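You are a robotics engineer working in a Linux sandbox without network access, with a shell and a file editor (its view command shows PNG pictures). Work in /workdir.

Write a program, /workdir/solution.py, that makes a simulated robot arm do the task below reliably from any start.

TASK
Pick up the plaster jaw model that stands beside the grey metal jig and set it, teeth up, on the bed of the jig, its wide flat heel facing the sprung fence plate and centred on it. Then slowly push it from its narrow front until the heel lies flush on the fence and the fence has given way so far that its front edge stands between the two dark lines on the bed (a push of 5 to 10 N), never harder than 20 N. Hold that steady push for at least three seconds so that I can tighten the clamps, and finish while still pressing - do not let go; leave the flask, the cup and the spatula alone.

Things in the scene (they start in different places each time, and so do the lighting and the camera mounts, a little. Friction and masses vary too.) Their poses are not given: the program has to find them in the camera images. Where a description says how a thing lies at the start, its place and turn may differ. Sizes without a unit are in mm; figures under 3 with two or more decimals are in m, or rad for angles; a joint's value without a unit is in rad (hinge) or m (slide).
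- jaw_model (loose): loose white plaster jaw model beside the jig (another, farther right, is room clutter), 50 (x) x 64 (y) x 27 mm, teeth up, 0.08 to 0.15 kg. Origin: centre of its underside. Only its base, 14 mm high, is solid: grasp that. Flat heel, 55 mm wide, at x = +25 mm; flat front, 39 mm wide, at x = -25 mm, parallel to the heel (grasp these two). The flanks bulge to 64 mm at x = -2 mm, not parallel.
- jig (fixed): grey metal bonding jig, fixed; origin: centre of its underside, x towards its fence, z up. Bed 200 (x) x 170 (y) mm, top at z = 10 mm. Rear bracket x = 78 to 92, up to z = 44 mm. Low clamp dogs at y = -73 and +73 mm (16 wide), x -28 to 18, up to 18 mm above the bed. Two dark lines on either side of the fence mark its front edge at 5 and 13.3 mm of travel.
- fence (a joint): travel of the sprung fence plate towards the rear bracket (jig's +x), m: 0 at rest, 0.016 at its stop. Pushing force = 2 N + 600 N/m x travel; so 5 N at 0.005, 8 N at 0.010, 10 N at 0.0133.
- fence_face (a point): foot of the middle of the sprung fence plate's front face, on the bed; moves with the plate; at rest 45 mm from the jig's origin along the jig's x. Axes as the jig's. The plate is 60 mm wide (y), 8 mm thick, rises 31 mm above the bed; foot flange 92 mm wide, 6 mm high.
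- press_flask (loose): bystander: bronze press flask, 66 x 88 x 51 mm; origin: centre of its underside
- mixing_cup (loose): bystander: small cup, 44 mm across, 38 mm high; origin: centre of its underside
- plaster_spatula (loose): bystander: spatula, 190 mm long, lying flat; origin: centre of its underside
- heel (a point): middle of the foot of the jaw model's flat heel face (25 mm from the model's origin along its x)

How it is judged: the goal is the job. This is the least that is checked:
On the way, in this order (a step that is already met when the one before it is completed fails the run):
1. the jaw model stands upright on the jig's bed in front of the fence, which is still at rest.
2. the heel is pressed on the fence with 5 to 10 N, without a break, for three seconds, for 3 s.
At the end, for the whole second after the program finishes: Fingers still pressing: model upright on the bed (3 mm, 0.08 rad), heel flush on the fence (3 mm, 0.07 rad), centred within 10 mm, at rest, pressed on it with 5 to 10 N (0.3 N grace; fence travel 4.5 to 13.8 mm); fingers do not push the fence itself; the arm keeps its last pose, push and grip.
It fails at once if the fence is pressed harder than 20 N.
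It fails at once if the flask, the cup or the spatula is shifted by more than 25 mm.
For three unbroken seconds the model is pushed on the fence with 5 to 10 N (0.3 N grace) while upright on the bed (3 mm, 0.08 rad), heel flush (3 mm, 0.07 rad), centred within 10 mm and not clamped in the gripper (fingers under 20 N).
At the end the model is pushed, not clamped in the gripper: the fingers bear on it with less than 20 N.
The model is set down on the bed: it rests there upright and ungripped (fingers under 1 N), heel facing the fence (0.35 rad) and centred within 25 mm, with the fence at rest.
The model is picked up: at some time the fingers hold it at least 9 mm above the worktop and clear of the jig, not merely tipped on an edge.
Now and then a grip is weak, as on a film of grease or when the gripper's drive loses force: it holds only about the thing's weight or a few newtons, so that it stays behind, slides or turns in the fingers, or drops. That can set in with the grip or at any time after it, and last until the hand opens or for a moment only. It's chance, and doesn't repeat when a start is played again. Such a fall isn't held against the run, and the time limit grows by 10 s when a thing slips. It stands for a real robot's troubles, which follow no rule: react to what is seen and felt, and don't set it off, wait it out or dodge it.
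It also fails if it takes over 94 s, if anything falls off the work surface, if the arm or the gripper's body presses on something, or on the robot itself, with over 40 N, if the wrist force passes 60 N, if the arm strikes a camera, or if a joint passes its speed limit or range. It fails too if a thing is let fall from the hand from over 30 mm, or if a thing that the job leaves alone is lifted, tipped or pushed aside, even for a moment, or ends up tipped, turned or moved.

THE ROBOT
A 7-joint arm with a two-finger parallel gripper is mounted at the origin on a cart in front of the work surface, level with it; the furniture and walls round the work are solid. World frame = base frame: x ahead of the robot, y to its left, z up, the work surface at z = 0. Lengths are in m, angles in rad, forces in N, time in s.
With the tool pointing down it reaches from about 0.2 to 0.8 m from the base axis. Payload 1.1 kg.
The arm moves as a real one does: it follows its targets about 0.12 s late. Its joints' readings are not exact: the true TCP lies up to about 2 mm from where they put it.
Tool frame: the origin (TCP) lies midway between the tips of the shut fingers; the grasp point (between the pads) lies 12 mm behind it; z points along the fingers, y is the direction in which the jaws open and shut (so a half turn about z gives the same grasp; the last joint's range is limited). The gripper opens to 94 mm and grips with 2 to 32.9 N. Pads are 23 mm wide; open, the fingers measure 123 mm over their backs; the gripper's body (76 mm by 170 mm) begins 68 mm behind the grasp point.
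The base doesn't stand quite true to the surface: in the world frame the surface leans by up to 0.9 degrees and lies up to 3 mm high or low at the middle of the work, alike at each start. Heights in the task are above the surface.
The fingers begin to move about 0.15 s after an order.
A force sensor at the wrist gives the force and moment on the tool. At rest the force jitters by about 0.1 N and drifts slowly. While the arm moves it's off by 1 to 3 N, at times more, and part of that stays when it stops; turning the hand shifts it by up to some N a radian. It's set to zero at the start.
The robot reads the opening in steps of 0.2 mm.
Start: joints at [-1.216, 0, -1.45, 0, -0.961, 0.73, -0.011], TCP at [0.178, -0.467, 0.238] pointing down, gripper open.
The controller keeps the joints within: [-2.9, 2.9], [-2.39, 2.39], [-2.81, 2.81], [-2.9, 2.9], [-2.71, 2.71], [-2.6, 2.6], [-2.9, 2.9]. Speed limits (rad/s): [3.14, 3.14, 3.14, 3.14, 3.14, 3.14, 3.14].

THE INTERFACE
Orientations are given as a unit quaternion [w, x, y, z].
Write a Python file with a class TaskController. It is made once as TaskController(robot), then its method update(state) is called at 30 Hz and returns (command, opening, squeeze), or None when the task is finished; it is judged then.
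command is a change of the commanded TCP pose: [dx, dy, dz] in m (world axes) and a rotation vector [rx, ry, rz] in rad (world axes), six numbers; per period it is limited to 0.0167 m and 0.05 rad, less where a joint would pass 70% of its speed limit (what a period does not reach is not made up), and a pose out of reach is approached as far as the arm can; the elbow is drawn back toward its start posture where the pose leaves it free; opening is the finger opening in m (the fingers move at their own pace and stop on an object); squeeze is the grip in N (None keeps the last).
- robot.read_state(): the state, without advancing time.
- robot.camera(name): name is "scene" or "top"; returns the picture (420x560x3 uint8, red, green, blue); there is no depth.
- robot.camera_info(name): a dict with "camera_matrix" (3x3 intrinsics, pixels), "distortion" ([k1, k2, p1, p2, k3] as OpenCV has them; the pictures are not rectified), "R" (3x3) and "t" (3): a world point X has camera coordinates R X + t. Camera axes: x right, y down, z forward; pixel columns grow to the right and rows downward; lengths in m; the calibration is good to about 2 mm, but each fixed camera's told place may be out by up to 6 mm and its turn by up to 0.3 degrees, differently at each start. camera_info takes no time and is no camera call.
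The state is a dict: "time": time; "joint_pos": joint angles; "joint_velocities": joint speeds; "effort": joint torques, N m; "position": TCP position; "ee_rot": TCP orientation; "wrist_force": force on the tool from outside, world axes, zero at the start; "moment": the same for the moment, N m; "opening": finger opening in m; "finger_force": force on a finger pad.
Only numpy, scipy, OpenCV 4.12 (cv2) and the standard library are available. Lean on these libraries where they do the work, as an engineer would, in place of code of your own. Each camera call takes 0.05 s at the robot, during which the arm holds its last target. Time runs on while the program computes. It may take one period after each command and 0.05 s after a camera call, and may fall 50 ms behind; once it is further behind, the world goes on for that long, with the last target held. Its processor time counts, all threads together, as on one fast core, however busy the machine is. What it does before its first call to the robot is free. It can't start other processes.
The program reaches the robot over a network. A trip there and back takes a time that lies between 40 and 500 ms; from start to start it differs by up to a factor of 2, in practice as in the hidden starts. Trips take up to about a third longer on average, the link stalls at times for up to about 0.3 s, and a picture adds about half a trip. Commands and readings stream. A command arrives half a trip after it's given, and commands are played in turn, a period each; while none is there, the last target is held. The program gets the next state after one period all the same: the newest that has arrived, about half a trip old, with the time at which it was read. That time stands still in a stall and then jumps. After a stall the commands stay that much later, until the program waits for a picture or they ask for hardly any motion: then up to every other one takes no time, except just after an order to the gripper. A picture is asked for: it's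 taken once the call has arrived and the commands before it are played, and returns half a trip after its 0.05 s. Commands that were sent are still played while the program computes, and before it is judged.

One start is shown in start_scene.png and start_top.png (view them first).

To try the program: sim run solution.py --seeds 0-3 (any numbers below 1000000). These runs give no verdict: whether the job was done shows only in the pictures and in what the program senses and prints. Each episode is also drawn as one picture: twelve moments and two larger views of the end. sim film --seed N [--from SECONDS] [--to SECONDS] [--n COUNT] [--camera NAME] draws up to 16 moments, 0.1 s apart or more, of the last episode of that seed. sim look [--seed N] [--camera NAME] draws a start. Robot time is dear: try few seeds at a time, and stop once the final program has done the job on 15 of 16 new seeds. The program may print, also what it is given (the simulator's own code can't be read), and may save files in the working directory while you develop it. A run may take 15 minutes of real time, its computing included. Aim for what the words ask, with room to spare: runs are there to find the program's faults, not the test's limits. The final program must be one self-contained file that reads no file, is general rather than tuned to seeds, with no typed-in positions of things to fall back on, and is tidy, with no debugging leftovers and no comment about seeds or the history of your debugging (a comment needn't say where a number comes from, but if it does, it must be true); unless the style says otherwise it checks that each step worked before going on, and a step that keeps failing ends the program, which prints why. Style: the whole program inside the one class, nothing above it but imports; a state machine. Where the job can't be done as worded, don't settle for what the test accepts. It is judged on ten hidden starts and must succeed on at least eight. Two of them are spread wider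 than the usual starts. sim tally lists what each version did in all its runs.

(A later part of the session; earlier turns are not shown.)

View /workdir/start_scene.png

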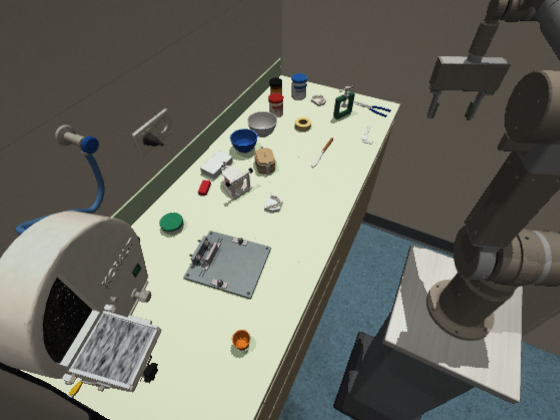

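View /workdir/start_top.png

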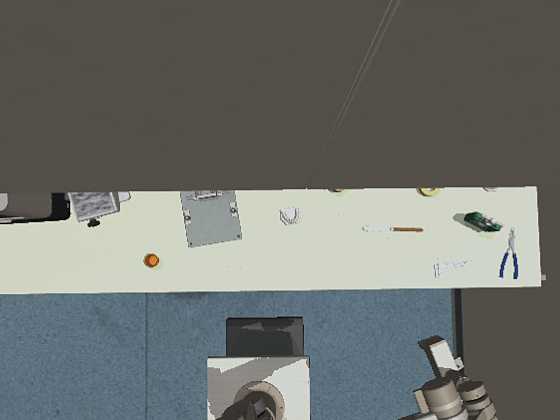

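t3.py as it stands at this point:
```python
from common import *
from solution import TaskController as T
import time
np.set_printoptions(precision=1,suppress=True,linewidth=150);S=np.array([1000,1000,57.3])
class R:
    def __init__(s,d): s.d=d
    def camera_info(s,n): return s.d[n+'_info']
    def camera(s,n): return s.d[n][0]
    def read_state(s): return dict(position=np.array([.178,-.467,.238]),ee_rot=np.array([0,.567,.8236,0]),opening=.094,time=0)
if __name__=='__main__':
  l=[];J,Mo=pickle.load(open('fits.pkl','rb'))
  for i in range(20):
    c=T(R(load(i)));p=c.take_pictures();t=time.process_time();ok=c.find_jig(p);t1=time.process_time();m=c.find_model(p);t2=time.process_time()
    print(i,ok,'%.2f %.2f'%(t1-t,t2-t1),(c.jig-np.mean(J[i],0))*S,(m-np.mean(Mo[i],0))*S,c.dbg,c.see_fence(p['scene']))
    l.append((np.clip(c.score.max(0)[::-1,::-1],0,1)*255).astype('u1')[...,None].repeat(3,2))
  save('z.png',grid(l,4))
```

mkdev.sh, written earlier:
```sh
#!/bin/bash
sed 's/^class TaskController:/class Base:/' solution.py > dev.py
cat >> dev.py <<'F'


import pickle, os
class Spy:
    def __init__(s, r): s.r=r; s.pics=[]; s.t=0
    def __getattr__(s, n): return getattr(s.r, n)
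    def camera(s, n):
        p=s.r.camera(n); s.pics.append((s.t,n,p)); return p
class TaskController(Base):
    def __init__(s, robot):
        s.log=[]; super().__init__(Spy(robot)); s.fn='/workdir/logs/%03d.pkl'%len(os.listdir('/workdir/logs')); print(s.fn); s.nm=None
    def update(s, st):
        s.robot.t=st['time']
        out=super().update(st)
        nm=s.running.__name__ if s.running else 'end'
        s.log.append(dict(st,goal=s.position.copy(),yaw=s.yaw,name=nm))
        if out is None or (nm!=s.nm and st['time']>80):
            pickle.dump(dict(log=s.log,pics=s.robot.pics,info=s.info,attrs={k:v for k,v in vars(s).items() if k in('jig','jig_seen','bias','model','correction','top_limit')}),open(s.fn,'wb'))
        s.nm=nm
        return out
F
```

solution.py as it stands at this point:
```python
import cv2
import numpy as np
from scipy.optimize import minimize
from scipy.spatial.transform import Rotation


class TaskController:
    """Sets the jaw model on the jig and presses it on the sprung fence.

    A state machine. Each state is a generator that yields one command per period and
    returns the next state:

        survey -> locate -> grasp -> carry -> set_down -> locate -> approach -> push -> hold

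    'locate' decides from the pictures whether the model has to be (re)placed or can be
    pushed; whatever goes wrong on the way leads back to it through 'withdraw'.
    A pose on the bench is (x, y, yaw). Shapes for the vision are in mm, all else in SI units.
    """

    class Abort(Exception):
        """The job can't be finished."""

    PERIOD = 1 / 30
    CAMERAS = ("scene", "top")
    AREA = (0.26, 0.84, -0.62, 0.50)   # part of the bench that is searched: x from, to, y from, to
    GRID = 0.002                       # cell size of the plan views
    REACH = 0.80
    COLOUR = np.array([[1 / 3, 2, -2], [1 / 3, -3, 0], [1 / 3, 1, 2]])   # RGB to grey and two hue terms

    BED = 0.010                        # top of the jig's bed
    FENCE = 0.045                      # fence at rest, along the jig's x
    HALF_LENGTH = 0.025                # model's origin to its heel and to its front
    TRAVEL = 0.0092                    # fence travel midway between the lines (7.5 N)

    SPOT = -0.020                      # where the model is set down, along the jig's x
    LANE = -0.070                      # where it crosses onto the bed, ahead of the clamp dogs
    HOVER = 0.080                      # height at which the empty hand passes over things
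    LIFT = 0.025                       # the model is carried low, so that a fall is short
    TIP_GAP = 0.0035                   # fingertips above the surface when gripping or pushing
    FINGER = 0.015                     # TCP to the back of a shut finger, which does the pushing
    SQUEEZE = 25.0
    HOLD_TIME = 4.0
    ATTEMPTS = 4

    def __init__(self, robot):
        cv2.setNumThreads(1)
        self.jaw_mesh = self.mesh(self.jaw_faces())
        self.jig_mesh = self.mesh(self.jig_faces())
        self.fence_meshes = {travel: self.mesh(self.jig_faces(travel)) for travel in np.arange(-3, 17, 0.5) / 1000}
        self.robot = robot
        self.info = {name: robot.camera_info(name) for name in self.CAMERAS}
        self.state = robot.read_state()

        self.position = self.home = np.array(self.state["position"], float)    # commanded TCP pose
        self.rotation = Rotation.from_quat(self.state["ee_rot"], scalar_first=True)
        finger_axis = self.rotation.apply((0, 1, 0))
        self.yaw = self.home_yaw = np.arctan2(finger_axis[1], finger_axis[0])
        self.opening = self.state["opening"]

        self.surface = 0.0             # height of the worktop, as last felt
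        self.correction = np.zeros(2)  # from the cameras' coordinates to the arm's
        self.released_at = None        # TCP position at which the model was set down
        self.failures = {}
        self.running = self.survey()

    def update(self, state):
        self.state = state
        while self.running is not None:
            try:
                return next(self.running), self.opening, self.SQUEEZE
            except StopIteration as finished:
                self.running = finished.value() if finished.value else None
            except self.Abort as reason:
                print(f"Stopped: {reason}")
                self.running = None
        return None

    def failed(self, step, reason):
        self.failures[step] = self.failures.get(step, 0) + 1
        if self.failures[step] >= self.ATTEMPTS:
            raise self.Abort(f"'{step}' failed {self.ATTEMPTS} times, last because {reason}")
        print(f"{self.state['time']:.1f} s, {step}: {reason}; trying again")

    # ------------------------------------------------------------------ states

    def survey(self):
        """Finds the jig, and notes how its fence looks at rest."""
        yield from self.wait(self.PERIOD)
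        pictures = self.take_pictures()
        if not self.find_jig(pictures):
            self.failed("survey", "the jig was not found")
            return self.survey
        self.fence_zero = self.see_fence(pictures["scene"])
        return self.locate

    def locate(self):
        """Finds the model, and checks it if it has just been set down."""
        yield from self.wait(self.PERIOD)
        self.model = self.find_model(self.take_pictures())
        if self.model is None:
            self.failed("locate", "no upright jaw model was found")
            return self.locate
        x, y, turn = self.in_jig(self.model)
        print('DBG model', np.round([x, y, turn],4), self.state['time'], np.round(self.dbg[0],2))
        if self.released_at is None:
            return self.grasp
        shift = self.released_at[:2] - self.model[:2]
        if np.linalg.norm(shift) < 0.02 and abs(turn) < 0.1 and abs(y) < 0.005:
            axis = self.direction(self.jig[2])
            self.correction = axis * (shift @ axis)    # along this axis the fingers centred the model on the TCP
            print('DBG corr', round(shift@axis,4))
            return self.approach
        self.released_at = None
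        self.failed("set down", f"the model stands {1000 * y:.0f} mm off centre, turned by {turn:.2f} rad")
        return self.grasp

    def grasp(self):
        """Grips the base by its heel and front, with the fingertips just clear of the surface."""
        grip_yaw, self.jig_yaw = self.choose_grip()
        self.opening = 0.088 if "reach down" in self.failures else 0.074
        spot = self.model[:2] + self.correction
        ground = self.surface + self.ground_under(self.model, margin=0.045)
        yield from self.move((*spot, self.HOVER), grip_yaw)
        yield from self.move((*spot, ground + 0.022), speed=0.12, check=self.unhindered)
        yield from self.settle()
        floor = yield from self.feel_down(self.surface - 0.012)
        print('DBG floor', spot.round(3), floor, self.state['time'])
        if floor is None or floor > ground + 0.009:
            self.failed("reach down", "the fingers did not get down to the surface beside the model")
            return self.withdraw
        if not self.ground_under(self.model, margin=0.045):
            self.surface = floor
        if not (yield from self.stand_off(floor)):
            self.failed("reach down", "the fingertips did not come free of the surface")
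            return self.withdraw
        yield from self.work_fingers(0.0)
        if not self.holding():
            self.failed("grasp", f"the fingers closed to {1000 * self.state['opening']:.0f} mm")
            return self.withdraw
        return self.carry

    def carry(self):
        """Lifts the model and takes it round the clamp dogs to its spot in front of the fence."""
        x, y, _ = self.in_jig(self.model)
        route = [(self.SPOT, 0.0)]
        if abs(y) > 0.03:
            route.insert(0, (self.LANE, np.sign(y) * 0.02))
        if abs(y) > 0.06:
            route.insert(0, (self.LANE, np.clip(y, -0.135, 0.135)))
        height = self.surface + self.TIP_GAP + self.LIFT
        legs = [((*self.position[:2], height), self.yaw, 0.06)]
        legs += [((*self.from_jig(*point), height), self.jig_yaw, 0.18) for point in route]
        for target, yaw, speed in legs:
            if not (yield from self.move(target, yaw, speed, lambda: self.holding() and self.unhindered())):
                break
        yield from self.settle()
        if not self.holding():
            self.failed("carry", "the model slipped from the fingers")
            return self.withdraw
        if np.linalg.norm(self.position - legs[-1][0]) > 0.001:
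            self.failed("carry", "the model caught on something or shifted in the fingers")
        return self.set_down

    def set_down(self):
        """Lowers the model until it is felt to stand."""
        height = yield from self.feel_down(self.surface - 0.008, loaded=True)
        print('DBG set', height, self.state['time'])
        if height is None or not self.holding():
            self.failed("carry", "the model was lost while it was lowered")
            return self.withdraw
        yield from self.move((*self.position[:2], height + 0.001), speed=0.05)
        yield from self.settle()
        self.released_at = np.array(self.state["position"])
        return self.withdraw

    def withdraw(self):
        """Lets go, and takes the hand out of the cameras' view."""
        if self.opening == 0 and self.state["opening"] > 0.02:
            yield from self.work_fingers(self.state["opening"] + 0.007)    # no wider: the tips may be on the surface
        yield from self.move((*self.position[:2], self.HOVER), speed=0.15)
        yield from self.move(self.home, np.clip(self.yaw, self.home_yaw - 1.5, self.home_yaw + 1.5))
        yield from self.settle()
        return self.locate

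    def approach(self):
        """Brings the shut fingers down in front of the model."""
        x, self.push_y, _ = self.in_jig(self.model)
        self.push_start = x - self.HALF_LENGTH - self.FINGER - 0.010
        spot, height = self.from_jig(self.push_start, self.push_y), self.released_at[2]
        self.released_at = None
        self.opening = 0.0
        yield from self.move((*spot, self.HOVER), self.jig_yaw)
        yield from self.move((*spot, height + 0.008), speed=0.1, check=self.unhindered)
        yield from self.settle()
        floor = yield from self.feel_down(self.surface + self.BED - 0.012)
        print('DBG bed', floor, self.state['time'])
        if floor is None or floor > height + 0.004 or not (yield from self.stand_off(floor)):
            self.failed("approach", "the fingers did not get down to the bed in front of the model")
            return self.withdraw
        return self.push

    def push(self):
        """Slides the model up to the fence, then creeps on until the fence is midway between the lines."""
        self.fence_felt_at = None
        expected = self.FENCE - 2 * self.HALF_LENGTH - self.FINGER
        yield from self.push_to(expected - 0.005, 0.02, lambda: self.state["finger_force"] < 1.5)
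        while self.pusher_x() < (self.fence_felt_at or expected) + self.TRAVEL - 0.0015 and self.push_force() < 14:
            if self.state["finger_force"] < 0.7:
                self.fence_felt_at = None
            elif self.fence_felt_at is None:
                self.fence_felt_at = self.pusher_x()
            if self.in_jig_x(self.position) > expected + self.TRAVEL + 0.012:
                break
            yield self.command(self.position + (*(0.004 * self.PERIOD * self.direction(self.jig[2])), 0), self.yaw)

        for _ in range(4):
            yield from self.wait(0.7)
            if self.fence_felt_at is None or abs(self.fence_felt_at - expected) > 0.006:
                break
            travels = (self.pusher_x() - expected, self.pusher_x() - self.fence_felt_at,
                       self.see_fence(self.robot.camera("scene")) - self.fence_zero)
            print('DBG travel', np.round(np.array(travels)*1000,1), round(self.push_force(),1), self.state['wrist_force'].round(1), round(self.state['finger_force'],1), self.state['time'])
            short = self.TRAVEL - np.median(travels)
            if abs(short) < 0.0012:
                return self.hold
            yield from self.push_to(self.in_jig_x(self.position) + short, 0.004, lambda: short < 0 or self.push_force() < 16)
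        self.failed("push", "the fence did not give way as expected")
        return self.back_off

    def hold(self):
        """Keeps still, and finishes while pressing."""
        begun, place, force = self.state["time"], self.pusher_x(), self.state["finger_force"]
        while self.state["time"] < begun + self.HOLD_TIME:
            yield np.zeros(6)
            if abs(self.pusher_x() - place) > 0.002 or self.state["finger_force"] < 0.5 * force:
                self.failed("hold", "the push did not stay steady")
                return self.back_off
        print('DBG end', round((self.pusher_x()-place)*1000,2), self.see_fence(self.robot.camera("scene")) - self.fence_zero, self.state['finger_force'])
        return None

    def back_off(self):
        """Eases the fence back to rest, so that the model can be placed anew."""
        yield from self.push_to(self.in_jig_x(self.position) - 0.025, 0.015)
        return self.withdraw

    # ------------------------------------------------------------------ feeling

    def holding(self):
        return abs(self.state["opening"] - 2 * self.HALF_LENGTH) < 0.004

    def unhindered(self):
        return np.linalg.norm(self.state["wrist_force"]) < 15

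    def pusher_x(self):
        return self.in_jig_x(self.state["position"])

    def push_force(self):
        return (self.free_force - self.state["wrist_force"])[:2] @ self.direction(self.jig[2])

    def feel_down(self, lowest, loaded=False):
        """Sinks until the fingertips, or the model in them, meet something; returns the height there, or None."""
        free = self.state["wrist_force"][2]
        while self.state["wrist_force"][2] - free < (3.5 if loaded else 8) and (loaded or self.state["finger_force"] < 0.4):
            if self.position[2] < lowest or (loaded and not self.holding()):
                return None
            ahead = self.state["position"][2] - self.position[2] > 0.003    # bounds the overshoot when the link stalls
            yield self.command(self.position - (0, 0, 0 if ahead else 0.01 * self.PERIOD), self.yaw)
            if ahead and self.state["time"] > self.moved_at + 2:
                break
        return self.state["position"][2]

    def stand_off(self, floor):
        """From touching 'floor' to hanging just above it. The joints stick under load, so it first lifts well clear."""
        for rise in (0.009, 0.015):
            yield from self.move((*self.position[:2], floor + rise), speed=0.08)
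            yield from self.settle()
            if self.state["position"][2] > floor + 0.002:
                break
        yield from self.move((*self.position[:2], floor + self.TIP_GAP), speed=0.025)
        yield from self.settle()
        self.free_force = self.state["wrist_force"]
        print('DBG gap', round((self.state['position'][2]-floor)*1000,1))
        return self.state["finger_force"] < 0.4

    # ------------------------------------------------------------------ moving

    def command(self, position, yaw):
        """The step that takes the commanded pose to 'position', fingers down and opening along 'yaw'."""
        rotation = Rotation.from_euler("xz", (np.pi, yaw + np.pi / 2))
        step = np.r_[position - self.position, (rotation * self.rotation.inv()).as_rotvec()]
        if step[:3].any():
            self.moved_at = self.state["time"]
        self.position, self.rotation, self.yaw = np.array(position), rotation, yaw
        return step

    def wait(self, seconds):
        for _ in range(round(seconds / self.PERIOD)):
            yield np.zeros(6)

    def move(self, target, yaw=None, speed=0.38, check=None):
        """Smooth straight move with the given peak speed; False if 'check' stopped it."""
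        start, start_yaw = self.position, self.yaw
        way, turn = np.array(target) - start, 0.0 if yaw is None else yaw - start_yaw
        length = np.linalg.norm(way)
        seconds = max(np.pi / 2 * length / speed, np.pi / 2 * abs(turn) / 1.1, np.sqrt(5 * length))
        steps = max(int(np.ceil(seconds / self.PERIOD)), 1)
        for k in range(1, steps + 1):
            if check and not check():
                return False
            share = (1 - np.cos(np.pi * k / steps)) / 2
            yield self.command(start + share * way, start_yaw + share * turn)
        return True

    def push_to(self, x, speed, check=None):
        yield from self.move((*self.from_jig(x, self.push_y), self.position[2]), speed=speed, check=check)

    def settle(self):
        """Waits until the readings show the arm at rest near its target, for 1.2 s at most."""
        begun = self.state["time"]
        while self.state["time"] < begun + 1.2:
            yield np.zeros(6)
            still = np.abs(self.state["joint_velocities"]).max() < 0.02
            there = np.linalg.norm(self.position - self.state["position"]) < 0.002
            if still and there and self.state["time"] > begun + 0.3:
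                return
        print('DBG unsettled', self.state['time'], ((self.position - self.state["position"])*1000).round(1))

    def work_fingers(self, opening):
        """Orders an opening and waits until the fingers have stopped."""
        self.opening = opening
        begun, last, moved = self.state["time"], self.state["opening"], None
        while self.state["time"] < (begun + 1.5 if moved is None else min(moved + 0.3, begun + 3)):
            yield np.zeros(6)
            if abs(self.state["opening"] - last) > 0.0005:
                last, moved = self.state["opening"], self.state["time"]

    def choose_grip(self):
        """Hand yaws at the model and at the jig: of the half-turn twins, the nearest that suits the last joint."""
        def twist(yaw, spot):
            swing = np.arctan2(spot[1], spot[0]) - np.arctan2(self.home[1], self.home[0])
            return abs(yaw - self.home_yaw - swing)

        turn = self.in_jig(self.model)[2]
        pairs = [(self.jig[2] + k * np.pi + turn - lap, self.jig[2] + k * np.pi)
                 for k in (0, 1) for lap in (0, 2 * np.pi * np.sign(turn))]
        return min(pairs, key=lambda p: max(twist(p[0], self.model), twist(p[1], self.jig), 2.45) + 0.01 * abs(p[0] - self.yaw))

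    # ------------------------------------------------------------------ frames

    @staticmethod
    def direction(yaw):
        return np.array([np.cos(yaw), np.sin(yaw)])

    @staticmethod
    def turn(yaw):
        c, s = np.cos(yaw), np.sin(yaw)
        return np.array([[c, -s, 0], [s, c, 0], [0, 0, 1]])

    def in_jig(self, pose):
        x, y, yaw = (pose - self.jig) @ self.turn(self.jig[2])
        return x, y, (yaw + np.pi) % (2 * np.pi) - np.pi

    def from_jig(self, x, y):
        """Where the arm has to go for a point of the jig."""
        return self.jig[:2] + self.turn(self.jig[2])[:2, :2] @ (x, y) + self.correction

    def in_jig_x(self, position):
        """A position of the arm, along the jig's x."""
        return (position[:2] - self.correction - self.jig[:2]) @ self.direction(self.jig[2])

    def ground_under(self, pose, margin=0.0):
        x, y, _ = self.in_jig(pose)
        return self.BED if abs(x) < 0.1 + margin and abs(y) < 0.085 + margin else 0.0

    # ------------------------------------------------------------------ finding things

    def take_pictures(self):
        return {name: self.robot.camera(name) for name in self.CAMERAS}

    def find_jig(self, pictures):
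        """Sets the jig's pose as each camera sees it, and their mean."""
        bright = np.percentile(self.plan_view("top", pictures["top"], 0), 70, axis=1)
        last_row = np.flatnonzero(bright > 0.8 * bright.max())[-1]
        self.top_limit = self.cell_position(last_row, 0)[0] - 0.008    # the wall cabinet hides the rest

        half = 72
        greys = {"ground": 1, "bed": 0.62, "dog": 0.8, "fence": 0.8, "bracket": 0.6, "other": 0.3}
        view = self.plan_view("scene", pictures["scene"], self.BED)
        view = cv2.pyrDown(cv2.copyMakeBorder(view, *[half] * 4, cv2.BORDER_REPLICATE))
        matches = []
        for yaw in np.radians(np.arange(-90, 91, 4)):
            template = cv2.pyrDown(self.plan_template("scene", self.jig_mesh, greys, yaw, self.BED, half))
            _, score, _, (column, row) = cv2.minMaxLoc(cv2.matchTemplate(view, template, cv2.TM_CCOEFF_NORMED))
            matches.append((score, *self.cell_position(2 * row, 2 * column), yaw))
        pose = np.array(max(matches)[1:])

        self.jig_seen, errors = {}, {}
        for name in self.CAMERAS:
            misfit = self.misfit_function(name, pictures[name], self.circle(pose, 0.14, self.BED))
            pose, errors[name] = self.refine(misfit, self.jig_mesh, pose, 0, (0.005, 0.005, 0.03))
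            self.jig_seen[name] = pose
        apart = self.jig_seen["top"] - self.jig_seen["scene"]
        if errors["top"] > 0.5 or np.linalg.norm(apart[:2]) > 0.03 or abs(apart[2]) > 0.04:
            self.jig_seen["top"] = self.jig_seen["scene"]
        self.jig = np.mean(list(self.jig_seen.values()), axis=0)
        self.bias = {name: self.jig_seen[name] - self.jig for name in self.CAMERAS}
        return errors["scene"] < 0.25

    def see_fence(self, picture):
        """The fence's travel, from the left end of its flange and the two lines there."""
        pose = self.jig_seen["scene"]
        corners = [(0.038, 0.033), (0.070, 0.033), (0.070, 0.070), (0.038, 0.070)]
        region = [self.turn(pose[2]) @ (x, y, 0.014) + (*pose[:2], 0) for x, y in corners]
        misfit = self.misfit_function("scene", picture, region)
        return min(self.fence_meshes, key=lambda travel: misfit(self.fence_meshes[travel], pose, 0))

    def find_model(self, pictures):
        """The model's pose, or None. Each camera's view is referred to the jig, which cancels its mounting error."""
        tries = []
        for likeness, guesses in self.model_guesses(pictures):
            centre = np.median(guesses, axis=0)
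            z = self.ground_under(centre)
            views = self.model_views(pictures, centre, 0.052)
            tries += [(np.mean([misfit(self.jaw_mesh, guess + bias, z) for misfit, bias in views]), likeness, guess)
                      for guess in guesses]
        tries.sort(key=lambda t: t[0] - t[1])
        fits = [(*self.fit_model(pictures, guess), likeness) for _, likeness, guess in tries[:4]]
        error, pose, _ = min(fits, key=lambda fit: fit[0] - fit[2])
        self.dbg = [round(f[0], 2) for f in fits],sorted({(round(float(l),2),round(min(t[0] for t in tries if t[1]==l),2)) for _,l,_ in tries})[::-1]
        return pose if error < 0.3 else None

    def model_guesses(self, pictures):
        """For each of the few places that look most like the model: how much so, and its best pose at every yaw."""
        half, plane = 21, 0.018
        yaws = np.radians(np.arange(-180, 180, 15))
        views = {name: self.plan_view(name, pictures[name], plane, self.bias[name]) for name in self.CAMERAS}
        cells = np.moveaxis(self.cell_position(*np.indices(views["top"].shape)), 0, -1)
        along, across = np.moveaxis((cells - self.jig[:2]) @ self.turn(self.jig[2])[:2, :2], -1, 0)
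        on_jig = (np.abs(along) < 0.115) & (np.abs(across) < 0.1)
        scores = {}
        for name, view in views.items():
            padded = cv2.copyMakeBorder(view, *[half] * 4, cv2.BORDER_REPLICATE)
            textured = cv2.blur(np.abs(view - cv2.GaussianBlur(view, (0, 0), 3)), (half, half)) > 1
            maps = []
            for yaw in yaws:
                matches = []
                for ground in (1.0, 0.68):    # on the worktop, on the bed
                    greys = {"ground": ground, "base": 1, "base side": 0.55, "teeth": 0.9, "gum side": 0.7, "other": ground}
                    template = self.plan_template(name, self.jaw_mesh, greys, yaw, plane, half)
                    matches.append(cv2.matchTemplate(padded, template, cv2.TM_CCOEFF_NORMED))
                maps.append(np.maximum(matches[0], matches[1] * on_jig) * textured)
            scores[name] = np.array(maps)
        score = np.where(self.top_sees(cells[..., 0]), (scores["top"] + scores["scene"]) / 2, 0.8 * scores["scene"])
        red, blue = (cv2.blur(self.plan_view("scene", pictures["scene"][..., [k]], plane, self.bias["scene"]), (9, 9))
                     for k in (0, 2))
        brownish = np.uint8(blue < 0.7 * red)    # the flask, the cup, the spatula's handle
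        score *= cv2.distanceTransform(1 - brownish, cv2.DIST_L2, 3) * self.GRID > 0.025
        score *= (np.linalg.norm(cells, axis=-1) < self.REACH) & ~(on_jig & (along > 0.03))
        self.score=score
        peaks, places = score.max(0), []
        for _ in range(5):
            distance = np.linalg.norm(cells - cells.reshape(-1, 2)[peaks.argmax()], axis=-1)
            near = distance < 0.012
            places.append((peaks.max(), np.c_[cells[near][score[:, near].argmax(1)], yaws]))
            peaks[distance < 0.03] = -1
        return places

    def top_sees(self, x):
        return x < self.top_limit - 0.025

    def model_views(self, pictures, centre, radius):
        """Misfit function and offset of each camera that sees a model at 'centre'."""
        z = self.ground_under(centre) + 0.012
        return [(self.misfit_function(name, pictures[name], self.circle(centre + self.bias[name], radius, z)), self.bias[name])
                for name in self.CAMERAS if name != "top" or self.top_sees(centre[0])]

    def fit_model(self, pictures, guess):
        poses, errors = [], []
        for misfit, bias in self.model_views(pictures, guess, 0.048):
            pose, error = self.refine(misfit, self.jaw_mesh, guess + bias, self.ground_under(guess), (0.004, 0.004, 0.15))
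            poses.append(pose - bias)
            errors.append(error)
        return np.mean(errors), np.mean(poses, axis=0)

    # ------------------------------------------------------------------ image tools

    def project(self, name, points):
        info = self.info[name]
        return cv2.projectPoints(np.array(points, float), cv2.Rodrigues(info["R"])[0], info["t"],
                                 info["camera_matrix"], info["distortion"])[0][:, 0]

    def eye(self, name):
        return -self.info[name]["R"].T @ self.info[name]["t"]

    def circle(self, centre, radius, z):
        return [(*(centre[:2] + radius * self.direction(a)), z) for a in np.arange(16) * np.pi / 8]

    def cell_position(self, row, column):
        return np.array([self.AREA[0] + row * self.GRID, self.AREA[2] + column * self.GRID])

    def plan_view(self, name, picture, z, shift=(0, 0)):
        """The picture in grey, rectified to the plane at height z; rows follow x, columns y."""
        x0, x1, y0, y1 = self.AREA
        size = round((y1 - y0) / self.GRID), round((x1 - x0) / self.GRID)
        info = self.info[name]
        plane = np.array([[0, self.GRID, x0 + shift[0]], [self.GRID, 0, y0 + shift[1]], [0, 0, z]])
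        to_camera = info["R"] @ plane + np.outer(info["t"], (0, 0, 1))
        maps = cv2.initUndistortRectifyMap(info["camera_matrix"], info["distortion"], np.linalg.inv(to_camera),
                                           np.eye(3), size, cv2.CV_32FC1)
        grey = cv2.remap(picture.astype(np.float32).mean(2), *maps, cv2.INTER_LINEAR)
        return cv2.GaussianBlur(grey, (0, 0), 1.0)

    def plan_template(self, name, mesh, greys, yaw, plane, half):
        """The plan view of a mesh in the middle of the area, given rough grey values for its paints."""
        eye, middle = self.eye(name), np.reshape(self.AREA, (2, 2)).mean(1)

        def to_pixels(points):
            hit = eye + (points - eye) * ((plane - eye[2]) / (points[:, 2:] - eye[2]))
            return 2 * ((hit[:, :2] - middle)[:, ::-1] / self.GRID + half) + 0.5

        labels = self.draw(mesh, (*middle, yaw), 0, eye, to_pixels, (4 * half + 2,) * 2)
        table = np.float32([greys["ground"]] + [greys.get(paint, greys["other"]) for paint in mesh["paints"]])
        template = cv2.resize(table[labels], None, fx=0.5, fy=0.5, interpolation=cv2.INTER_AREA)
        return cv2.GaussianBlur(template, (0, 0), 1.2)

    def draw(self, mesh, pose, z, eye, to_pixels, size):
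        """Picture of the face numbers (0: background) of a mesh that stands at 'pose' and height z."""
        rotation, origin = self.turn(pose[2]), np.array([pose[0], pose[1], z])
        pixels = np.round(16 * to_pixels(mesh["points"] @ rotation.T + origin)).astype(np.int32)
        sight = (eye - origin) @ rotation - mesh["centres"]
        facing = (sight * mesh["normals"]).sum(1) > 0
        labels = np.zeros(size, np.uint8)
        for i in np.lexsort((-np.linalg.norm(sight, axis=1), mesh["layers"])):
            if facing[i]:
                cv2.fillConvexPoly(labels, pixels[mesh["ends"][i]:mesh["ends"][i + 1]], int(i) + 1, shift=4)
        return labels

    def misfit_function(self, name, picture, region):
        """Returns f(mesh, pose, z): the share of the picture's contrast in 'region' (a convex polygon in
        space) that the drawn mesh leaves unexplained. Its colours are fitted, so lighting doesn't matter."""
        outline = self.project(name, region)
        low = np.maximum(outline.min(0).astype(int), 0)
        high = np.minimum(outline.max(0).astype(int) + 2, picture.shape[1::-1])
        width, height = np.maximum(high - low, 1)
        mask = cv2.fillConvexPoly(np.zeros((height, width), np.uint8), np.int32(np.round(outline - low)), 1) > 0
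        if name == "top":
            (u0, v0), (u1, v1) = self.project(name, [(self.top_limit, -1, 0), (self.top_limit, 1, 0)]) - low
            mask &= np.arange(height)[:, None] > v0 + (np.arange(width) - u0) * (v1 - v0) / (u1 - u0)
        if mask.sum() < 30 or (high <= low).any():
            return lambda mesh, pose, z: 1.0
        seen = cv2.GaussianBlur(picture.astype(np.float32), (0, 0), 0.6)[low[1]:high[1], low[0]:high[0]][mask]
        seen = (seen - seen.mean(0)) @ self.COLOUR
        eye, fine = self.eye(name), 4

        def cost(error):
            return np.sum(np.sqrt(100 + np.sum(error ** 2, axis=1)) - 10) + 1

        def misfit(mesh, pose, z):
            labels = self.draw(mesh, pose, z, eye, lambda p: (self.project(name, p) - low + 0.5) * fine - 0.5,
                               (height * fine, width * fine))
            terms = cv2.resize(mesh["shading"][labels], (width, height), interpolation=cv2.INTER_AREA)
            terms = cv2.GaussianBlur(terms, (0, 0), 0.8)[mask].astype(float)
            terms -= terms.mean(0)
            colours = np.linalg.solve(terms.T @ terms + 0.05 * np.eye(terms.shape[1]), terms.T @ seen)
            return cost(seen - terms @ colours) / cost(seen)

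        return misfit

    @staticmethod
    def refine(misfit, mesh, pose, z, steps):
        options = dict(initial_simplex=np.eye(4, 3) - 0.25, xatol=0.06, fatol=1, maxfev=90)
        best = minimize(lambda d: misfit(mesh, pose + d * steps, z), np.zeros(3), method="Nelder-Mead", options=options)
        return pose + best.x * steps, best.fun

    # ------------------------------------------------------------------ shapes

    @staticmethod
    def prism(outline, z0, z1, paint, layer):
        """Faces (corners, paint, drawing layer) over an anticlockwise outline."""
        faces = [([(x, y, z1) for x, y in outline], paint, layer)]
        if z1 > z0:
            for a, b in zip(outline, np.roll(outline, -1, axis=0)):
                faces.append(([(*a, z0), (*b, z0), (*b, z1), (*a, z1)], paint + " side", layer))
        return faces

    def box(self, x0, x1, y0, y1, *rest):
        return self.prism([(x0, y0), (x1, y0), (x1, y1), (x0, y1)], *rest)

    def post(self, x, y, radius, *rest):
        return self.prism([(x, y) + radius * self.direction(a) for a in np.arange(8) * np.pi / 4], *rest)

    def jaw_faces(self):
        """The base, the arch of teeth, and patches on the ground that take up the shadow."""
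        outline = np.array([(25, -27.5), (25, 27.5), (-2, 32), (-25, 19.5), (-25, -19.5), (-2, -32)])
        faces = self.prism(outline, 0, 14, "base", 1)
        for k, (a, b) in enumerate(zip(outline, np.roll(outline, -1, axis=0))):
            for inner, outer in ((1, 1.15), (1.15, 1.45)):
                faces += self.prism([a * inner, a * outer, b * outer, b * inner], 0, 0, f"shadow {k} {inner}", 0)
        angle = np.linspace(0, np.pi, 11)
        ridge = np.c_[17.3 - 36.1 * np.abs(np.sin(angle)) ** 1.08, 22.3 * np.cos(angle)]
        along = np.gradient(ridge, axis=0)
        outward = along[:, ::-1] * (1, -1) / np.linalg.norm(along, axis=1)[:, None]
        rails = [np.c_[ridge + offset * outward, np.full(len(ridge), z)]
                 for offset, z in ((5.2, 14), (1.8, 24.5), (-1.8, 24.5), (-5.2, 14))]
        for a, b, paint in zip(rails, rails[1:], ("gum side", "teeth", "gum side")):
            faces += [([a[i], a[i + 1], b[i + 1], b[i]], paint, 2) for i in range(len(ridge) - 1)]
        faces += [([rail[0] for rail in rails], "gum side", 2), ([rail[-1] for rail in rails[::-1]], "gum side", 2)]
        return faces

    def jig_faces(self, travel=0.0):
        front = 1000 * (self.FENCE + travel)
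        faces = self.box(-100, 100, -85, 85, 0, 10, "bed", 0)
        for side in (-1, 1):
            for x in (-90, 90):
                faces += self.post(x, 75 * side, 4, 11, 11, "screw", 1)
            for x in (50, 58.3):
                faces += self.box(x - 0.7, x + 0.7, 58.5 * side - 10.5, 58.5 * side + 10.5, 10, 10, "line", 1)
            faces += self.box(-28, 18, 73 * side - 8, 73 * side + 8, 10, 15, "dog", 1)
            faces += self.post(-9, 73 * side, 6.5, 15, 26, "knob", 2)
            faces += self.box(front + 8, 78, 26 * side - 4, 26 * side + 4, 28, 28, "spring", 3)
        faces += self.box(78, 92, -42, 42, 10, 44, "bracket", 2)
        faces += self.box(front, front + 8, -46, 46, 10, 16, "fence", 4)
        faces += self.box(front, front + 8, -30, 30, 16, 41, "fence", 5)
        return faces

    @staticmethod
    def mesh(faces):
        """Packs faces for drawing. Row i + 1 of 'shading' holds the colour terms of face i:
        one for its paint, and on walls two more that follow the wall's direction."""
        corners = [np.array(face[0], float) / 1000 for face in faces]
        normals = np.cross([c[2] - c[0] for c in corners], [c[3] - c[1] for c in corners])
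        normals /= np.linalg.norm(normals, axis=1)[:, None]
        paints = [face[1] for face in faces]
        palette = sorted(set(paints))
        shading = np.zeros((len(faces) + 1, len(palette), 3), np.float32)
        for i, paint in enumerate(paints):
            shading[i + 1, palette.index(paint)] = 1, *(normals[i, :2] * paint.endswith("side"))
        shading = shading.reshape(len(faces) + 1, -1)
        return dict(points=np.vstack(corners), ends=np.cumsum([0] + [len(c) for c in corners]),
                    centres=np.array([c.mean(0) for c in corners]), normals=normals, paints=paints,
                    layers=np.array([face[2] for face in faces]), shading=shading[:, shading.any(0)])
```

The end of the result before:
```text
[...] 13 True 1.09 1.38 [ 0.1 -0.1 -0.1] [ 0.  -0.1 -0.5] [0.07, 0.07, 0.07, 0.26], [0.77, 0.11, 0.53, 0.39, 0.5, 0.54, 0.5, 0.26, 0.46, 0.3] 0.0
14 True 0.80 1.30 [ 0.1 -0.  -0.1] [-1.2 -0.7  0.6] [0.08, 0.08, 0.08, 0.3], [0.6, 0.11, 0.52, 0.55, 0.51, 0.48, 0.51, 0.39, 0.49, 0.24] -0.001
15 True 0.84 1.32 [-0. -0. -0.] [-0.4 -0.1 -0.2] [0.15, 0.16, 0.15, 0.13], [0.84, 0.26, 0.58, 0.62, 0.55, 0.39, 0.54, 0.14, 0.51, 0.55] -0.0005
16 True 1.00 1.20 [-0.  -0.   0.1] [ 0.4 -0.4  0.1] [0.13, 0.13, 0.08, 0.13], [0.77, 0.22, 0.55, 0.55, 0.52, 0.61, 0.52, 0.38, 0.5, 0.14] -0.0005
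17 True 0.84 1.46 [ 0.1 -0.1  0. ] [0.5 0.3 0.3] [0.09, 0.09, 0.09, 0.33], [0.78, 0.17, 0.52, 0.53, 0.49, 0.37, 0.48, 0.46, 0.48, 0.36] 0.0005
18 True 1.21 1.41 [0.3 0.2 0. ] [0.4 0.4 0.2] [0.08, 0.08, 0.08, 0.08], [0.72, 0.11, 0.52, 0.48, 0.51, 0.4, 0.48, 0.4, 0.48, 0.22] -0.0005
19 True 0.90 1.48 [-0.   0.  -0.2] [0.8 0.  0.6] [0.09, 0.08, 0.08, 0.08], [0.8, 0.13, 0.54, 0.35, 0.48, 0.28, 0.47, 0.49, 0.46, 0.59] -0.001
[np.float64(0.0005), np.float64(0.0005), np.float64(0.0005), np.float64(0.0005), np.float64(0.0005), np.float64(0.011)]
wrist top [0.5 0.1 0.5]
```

```bash
cd /workdir; python3 - <<'E'
s=open('solution.py').read()
a=s.index("    def see_fence(");b=s.index("    def find_model(")
s=s[:a]+'''    def see_fence(self, picture):
        """The fence's travel, from the light band that the left end of its flange makes on the bed."""
        pose, travels = self.jig_seen["scene"], np.arange(-10, 30, 0.5) / 1000
        strip = [(self.FENCE + 0.004 + travel, y, 0.016) for travel in travels for y in (0.036, 0.039, 0.042)]
        pixels = self.project("scene", strip @ self.turn(pose[2]).T + (*pose[:2], 0)).astype(np.float32)
        grey = cv2.remap(picture.astype(np.float32).mean(2), pixels.reshape(-1, 3, 2), None, cv2.INTER_LINEAR)
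        band = np.r_[np.full(8, -1 / 16), np.full(15, 1 / 15), np.full(8, -1 / 16)]
        return travels[15 + np.correlate(np.log(grey.mean(1) + 1), band).argmax()]

'''+s[b:]
s=s.replace('''        self.fence_meshes = {travel: self.mesh(self.jig_faces(travel)) for travel in np.arange(-3, 17, 0.5) / 1000}
''','').replace("def jig_faces(self, travel=0.0):\n        front = 1000 * (self.FENCE + travel)","def jig_faces(self):\n        front = 1000 * self.FENCE")
s=s.replace("        self.dbg = [round(f[0]","        self.tries=tries\n        self.dbg = [round(f[0]")
open('solution.py','w').write(s)
E
export OMP_NUM_THREADS=1 OPENBLAS_NUM_THREADS=1
python3 - <<'E'
from t3 import *
d=pickle.load(open('logs/000.pkl','rb'))
c=T(R(load(0)));c.find_jig(c.take_pictures())
print([float(c.see_fence(p)) for t,n,p in d['pics'] if n=='scene'])
im=d['pics'][-2][2].copy();P=d['log'][-1]['position']
for z in np.arange(0,.6,.1):
    u,v=proj(c.info['scene'],[P[0],P[1],z])[0];cv2.circle(im,(int(u),int(v)),2,(255,0,0),-1)
l=[]
for i in range(20):
    c=T(R(load(i)));p=c.take_pictures();c.find_jig(p);print(i,float(c.see_fence(p['scene']))*1000,end='; ')
    if i in (2,10,12,15,16):
        c.find_model(p);a=p['scene'].copy()
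        for L in sorted({t[1] for t in c.tries})[::-1]:
            e,_,g=min([t for t in c.tries if t[1]==L],key=lambda t:t[0]);u,v=proj(c.info['scene'],[*g[:2],.014])[0].astype(int)
            cv2.circle(a,(u,v),2,(255,0,0),-1);cv2.putText(a,'%.2f'%e,(u+5,v),0,.3,(0,0,255))
        l.append(cv2.resize(a[110:320,130:410],None,fx=2,fy=2))
save('z.png',grid(l+[im],3))
E
```

View /workdir/pics/z.png

```text
[0.0005, 0.0005, 0.0005, 0.0005, 0.0005, 0.011]
0 0.5; 1 1.0; 2 -0.5; 3 22.0; 4 22.0; 5 0.0; 6 1.0; 7 0.0; 8 0.5; 9 1.5; 10 0.5; 11 1.0; 12 0.0; 13 0.0; 14 0.0; 15 0.0; 16 0.0; 17 22.0; 18 0.0; 19 0.0;
```

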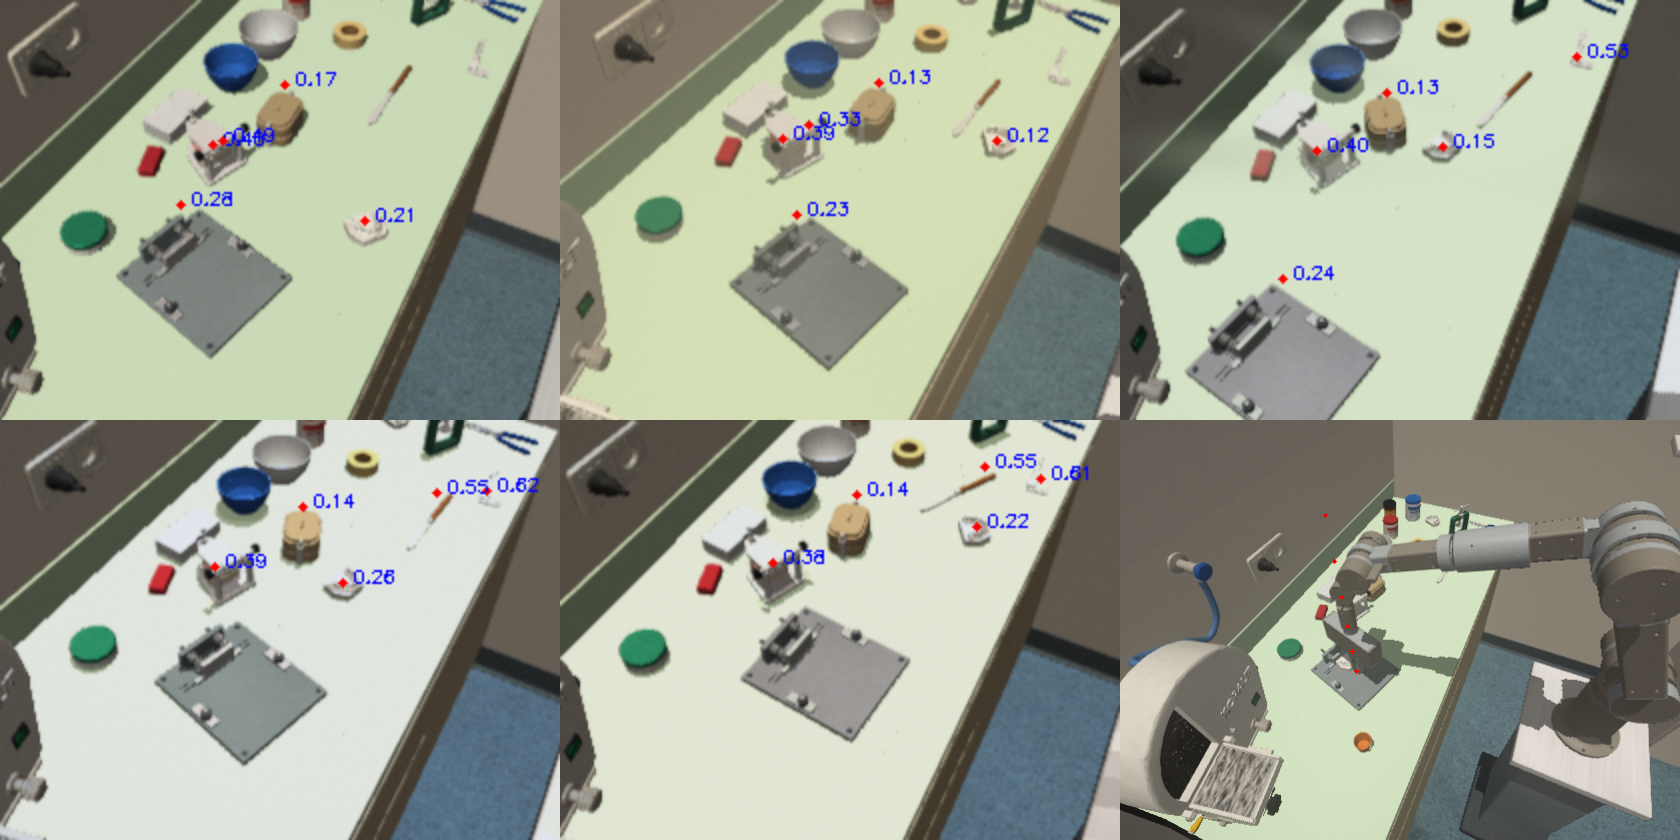

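```bash
cd /workdir; python3 - <<'E'
s=open('solution.py').read()
s=s.replace('''        band = np.r_[np.full(8, -1 / 16), np.full(15, 1 / 15), np.full(8, -1 / 16)]
        return travels[15 + np.correlate(np.log(grey.mean(1) + 1), band).argmax()]
''','''        windows = np.lib.stride_tricks.sliding_window_view(grey.mean(1), 31)
        before, band, behind = (part.mean(1) for part in np.split(windows, (8, 23), axis=1))
        return travels[15 + np.argmax(band - 0.25 * np.minimum(before, behind) - 0.75 * np.maximum(before, behind))]
''').replace("np.arange(-10, 30, 0.5)","np.arange(-10, 24.5, 0.5)")
s=s.replace('''            textured = cv2.blur(np.abs(view - cv2.GaussianBlur(view, (0, 0), 3)), (half, half)) > 1
''','''            texture = cv2.blur(np.abs(view - cv2.GaussianBlur(view, (0, 0), 2)), (7, 7))
''').replace('''                maps.append(np.maximum(matches[0], matches[1] * on_jig) * textured)
''','''                arch = np.zeros((2 * half + 1,) * 2, np.uint8)    # both rows of teeth and their front must show
                points = np.array([(-0.018, 0), (0.01, 0.021), (0.01, -0.021)]) @ self.turn(yaw)[:2, :2].T
                arch[tuple(half + np.int32(np.round(points.T / self.GRID)))] = 1
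                maps.append(np.maximum(matches[0], matches[1] * on_jig) * (cv2.erode(texture, arch) > 0.6))
                self.tex[name].append(cv2.erode(texture, arch))
''').replace("        scores = {}\n","        scores = {};self.tex=dict(top=[],scene=[])\n")
open('solution.py','w').write(s)
s=open('t3.py').read()
s=s.replace("c.see_fence(p['scene'])","c.see_fence(p['scene']),[round(float(c.tex[n][round((m[2]*57.3+180)/15)%24][round((m[0]-.26)/.002),round((m[1]+.62)/.002)]),1) for n in c.tex]")
open('t3.py','w').write(s)
E
export OMP_NUM_THREADS=1 OPENBLAS_NUM_THREADS=1; python3 t3.py | sed 's/np.float64//g;s/[()]//g'
./mkdev.sh; sim run dev.py --seeds 1-2
```

```text
0 True 0.92 1.60 [-0.1 -0.1 -0. ] [0.4 0.1 0.3] [0.07, 0.07, 0.23, 0.07], [0.71, 0.1, 0.51, 0.45, 0.46, 0.53, 0.44, 0.45, 0.43, 0.5] 0.0015 [5.2, 4.9]
1 True 0.83 1.39 [-0.3 -0.   0. ] [ 0.5 -0.   0.1] [0.09, 0.09, 0.09, 0.32], [0.8, 0.18, 0.5, 0.5, 0.49, 0.53, 0.49, 0.43, 0.47, 0.6] 0.001 [8.7, 3.9]
2 True 0.89 1.54 [0.6 0.  0.1] [-0.6 -0.6  3.7] [0.11, 0.11, 0.11, 0.31], [0.6, 0.21, 0.5, 0.4, 0.48, 0.49, 0.46, 0.58, 0.45, 0.59] 0.0 [7.9, 3.0]
3 True 0.92 1.34 [ 0.1 -0.   0. ] [ 0.  -0.2  0.5] [0.07, 0.07, 0.07, 0.07], [0.78, 0.14, 0.53, 0.44, 0.5, 0.45, 0.47, 0.46, 0.45, 0.61] 0.0005 [8.0, 4.0]
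4 True 0.74 1.34 [ 0.2  0.  -0.1] [-0.   0.1  0.5] [0.17, 0.17, 0.17, 0.17], [0.77, 0.28, 0.53, 0.46, 0.48, 0.4, 0.47, 0.37, 0.46, 0.57] 0.0005 [5.2, 5.1]
5 True 0.89 1.38 [ 0.1 -0.  -0.1] [-0.3  0.3  0.4] [0.14, 0.15, 0.14, 0.14], [0.74, 0.26, 0.54, 0.42, 0.48, 0.79, 0.46, 0.38, 0.45, 0.58] 0.0 [6.1, 4.9]
6 True 0.67 1.27 [ 0.   0.  -0.1] [ 0.6  0.3 -0.4] [0.12, 0.12, 0.12, 0.12], [0.85, 0.25, 0.55, 0.42, 0.49, 0.4, 0.48, 0.67, 0.46, 0.56] 0.001 [4.9, 4.2]
7 True 0.89 1.39 [0.1 0.2 0.1] [-0.1  0.3 -0.1] [0.11, 0.11, 0.11, 0.11], [0.88, 0.18, 0.53, 0.36, 0.5, 0.34, 0.49, 0.54, 0.49, 0.37] 0.0 [6.9, 5.6]
8 True 0.76 1.32 [-0.1  0.  -0. ] [-0.1  0.3  0.2] [0.16, 0.16, 0.16, 0.16], [0.75, 0.27, 0.53, 0.4, 0.53, 0.38, 0.48, 0.53, 0.48, 0.42] 0.0005 [5.3, 4.7]
9 True 0.72 1.16 [-0.3  0.7  0.2] [ 0.9 -0.2  1.3] [0.12, 0.12, 0.12, 0.43], [0.8, 0.22, 0.53, 0.41, 0.49, 0.38, 0.45, 0.62, 0.45, 0.4] 0.0015 [5.7, 5.5]
10 True 0.77 1.31 [ 0.2  0.2 -0.1] [-0.7 -0.3  0.1] [0.08, 0.08, 0.08, 0.08], [0.65, 0.12, 0.55, 0.37, 0.47, 0.4, 0.45, 0.57, 0.45, 0.53] 0.0 [3.8, 4.4]
11 True 0.92 1.27 [-0.1  0.2  0.1] [ 4.8  4.9 -1.5] [0.12, 0.12, 0.11, 0.33], [0.64, 0.3, 0.55, 0.32, 0.49, 0.46, 0.47, 0.44, 0.46, 0.58] 0.002 [9.6, 4.6]
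12 True 0.92 1.24 [ 0.3 -0.1  0.1] [-0.2  0.3 -1.2] [0.1, 0.09, 0.1, 0.39], [0.8, 0.15, 0.5, 0.43, 0.46, 0.57, 0.46, 0.53, 0.45, 0.55] 0.0005 [6.5, 3.9]
13 True 1.06 1.36 [ 0.1 -0.1 -0.1] [ 0.  -0.1 -0.5] [0.07, 0.07, 0.07, 0.26], [0.77, 0.11, 0.53, 0.38, 0.47, 0.65, 0.45, 0.59, 0.44, 0.62] 0.0005 [6.4, 3.0]
14 True 0.73 1.27 [ 0.1 -0.  -0.1] [-1.2 -0.7  0.6] [0.08, 0.08, 0.08, 0.3], [0.6, 0.11, 0.51, 0.48, 0.51, 0.4, 0.48, 0.55, 0.45, 0.56] 0.0 [6.4, 5.6]
15 True 0.72 1.18 [-0. -0. -0.] [-0.4 -0.1 -0.2] [0.15, 0.16, 0.15, 0.15], [0.84, 0.26, 0.57, 0.63, 0.55, 0.39, 0.47, 0.41, 0.47, 0.39] 0.001 [5.8, 5.1]
16 True 0.78 1.08 [-0.  -0.   0.1] [ 0.5 -0.7  0.3] [0.13, 0.13, 0.13, 0.13], [0.77, 0.22, 0.52, 0.41, 0.47, 0.58, 0.47, 0.44, 0.47, 0.4] 0.0005 [5.8, 5.1]
17 True 0.69 1.05 [ 0.1 -0.1  0. ] [0.5 0.3 0.3] [0.09, 0.09, 0.09, 0.33], [0.78, 0.17, 0.52, 0.52, 0.48, 0.46, 0.48, 0.42, 0.47, 0.37] 0.0015 [5.6, 3.8]
18 True 0.80 1.12 [0.3 0.2 0. ] [0.4 0.4 0.2] [0.08, 0.08, 0.08, 0.08], [0.72, 0.11, 0.52, 0.48, 0.51, 0.42, 0.46, 0.59, 0.46, 0.38] 0.0005 [5.3, 4.5]
19 True 0.73 1.15 [-0.   0.  -0.2] [0.8 0.  0.6] [0.09, 0.08, 0.08, 0.08], [0.8, 0.13, 0.54, 0.36, 0.47, 0.49, 0.46, 0.62, 0.44, 0.52] -0.0005 [6.3, 4.1]
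seed 1: ran (49.58 s, 1.62 s of it while the program computed)
  peaks (forces smoothed over 0.04 s; joint_speed as a share of its limit): {'wrist_N': 12.92, 'joint_speed': 0.5}
  printed:
    /workdir/logs/001.pkl
    DBG model [-0.2488 -0.4469 -0.79  ] 0.95 [0.09 0.09 0.09 0.33]
    DBG floor [ 0.473 -0.292] 0.0036647125565629733 7.8
    DBG gap 4.9
    DBG set 0.01580487232016685 19.725
    DBG model [-0.0195 -0.0002  0.0061] 25.4583 [0.07 0.07 0.07 0.22]
    DBG corr -0.0003
    DBG bed 0.010925693486606434 33.2917
    DBG gap 5.2
    DBG travel [ 9.6  8.7 13. ] 9.2 [-8.7 -2.9  7.9] 4.7 43.8833
    DBG end 0.0 0.013500000000000002 4.666417708883728
seed 2: ran (50.53 s, 1.66 s of it while the program computed)
  peaks (forces smoothed over 0.04 s; joint_speed as a share of its limit): {'wrist_N': 12.73, 'joint_speed': 0.52}
  printed:
    /workdir/logs/001.pkl
    DBG model [-0.1285 -0.2307 -0.4179] 1.1417 [0.11 0.11 0.11 0.32]
    DBG floor [ 0.454 -0.098] 0.002444158957223337 9.5667
    DBG gap 4.9
    DBG set 0.016493853196061923 20.1083
    DBG model [-0.0196 -0.     -0.0031] 25.6667 [0.09 0.09 0.09 0.09]
    DBG corr 0.0002
    DBG bed 0.011565218443509577 34.2917
    DBG gap 5.1
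    DBG travel [ 8.   9.3 10. ] 9.6 [-9.1  3.3  7.3] 4.8 44.6917
    DBG end -0.03 0.01 4.80328691584873
seed 1 drawn, picture: /workdir/pics/film_23_1.png
seed 2 drawn, picture: /workdir/pics/film_23_2.png
2 run
```

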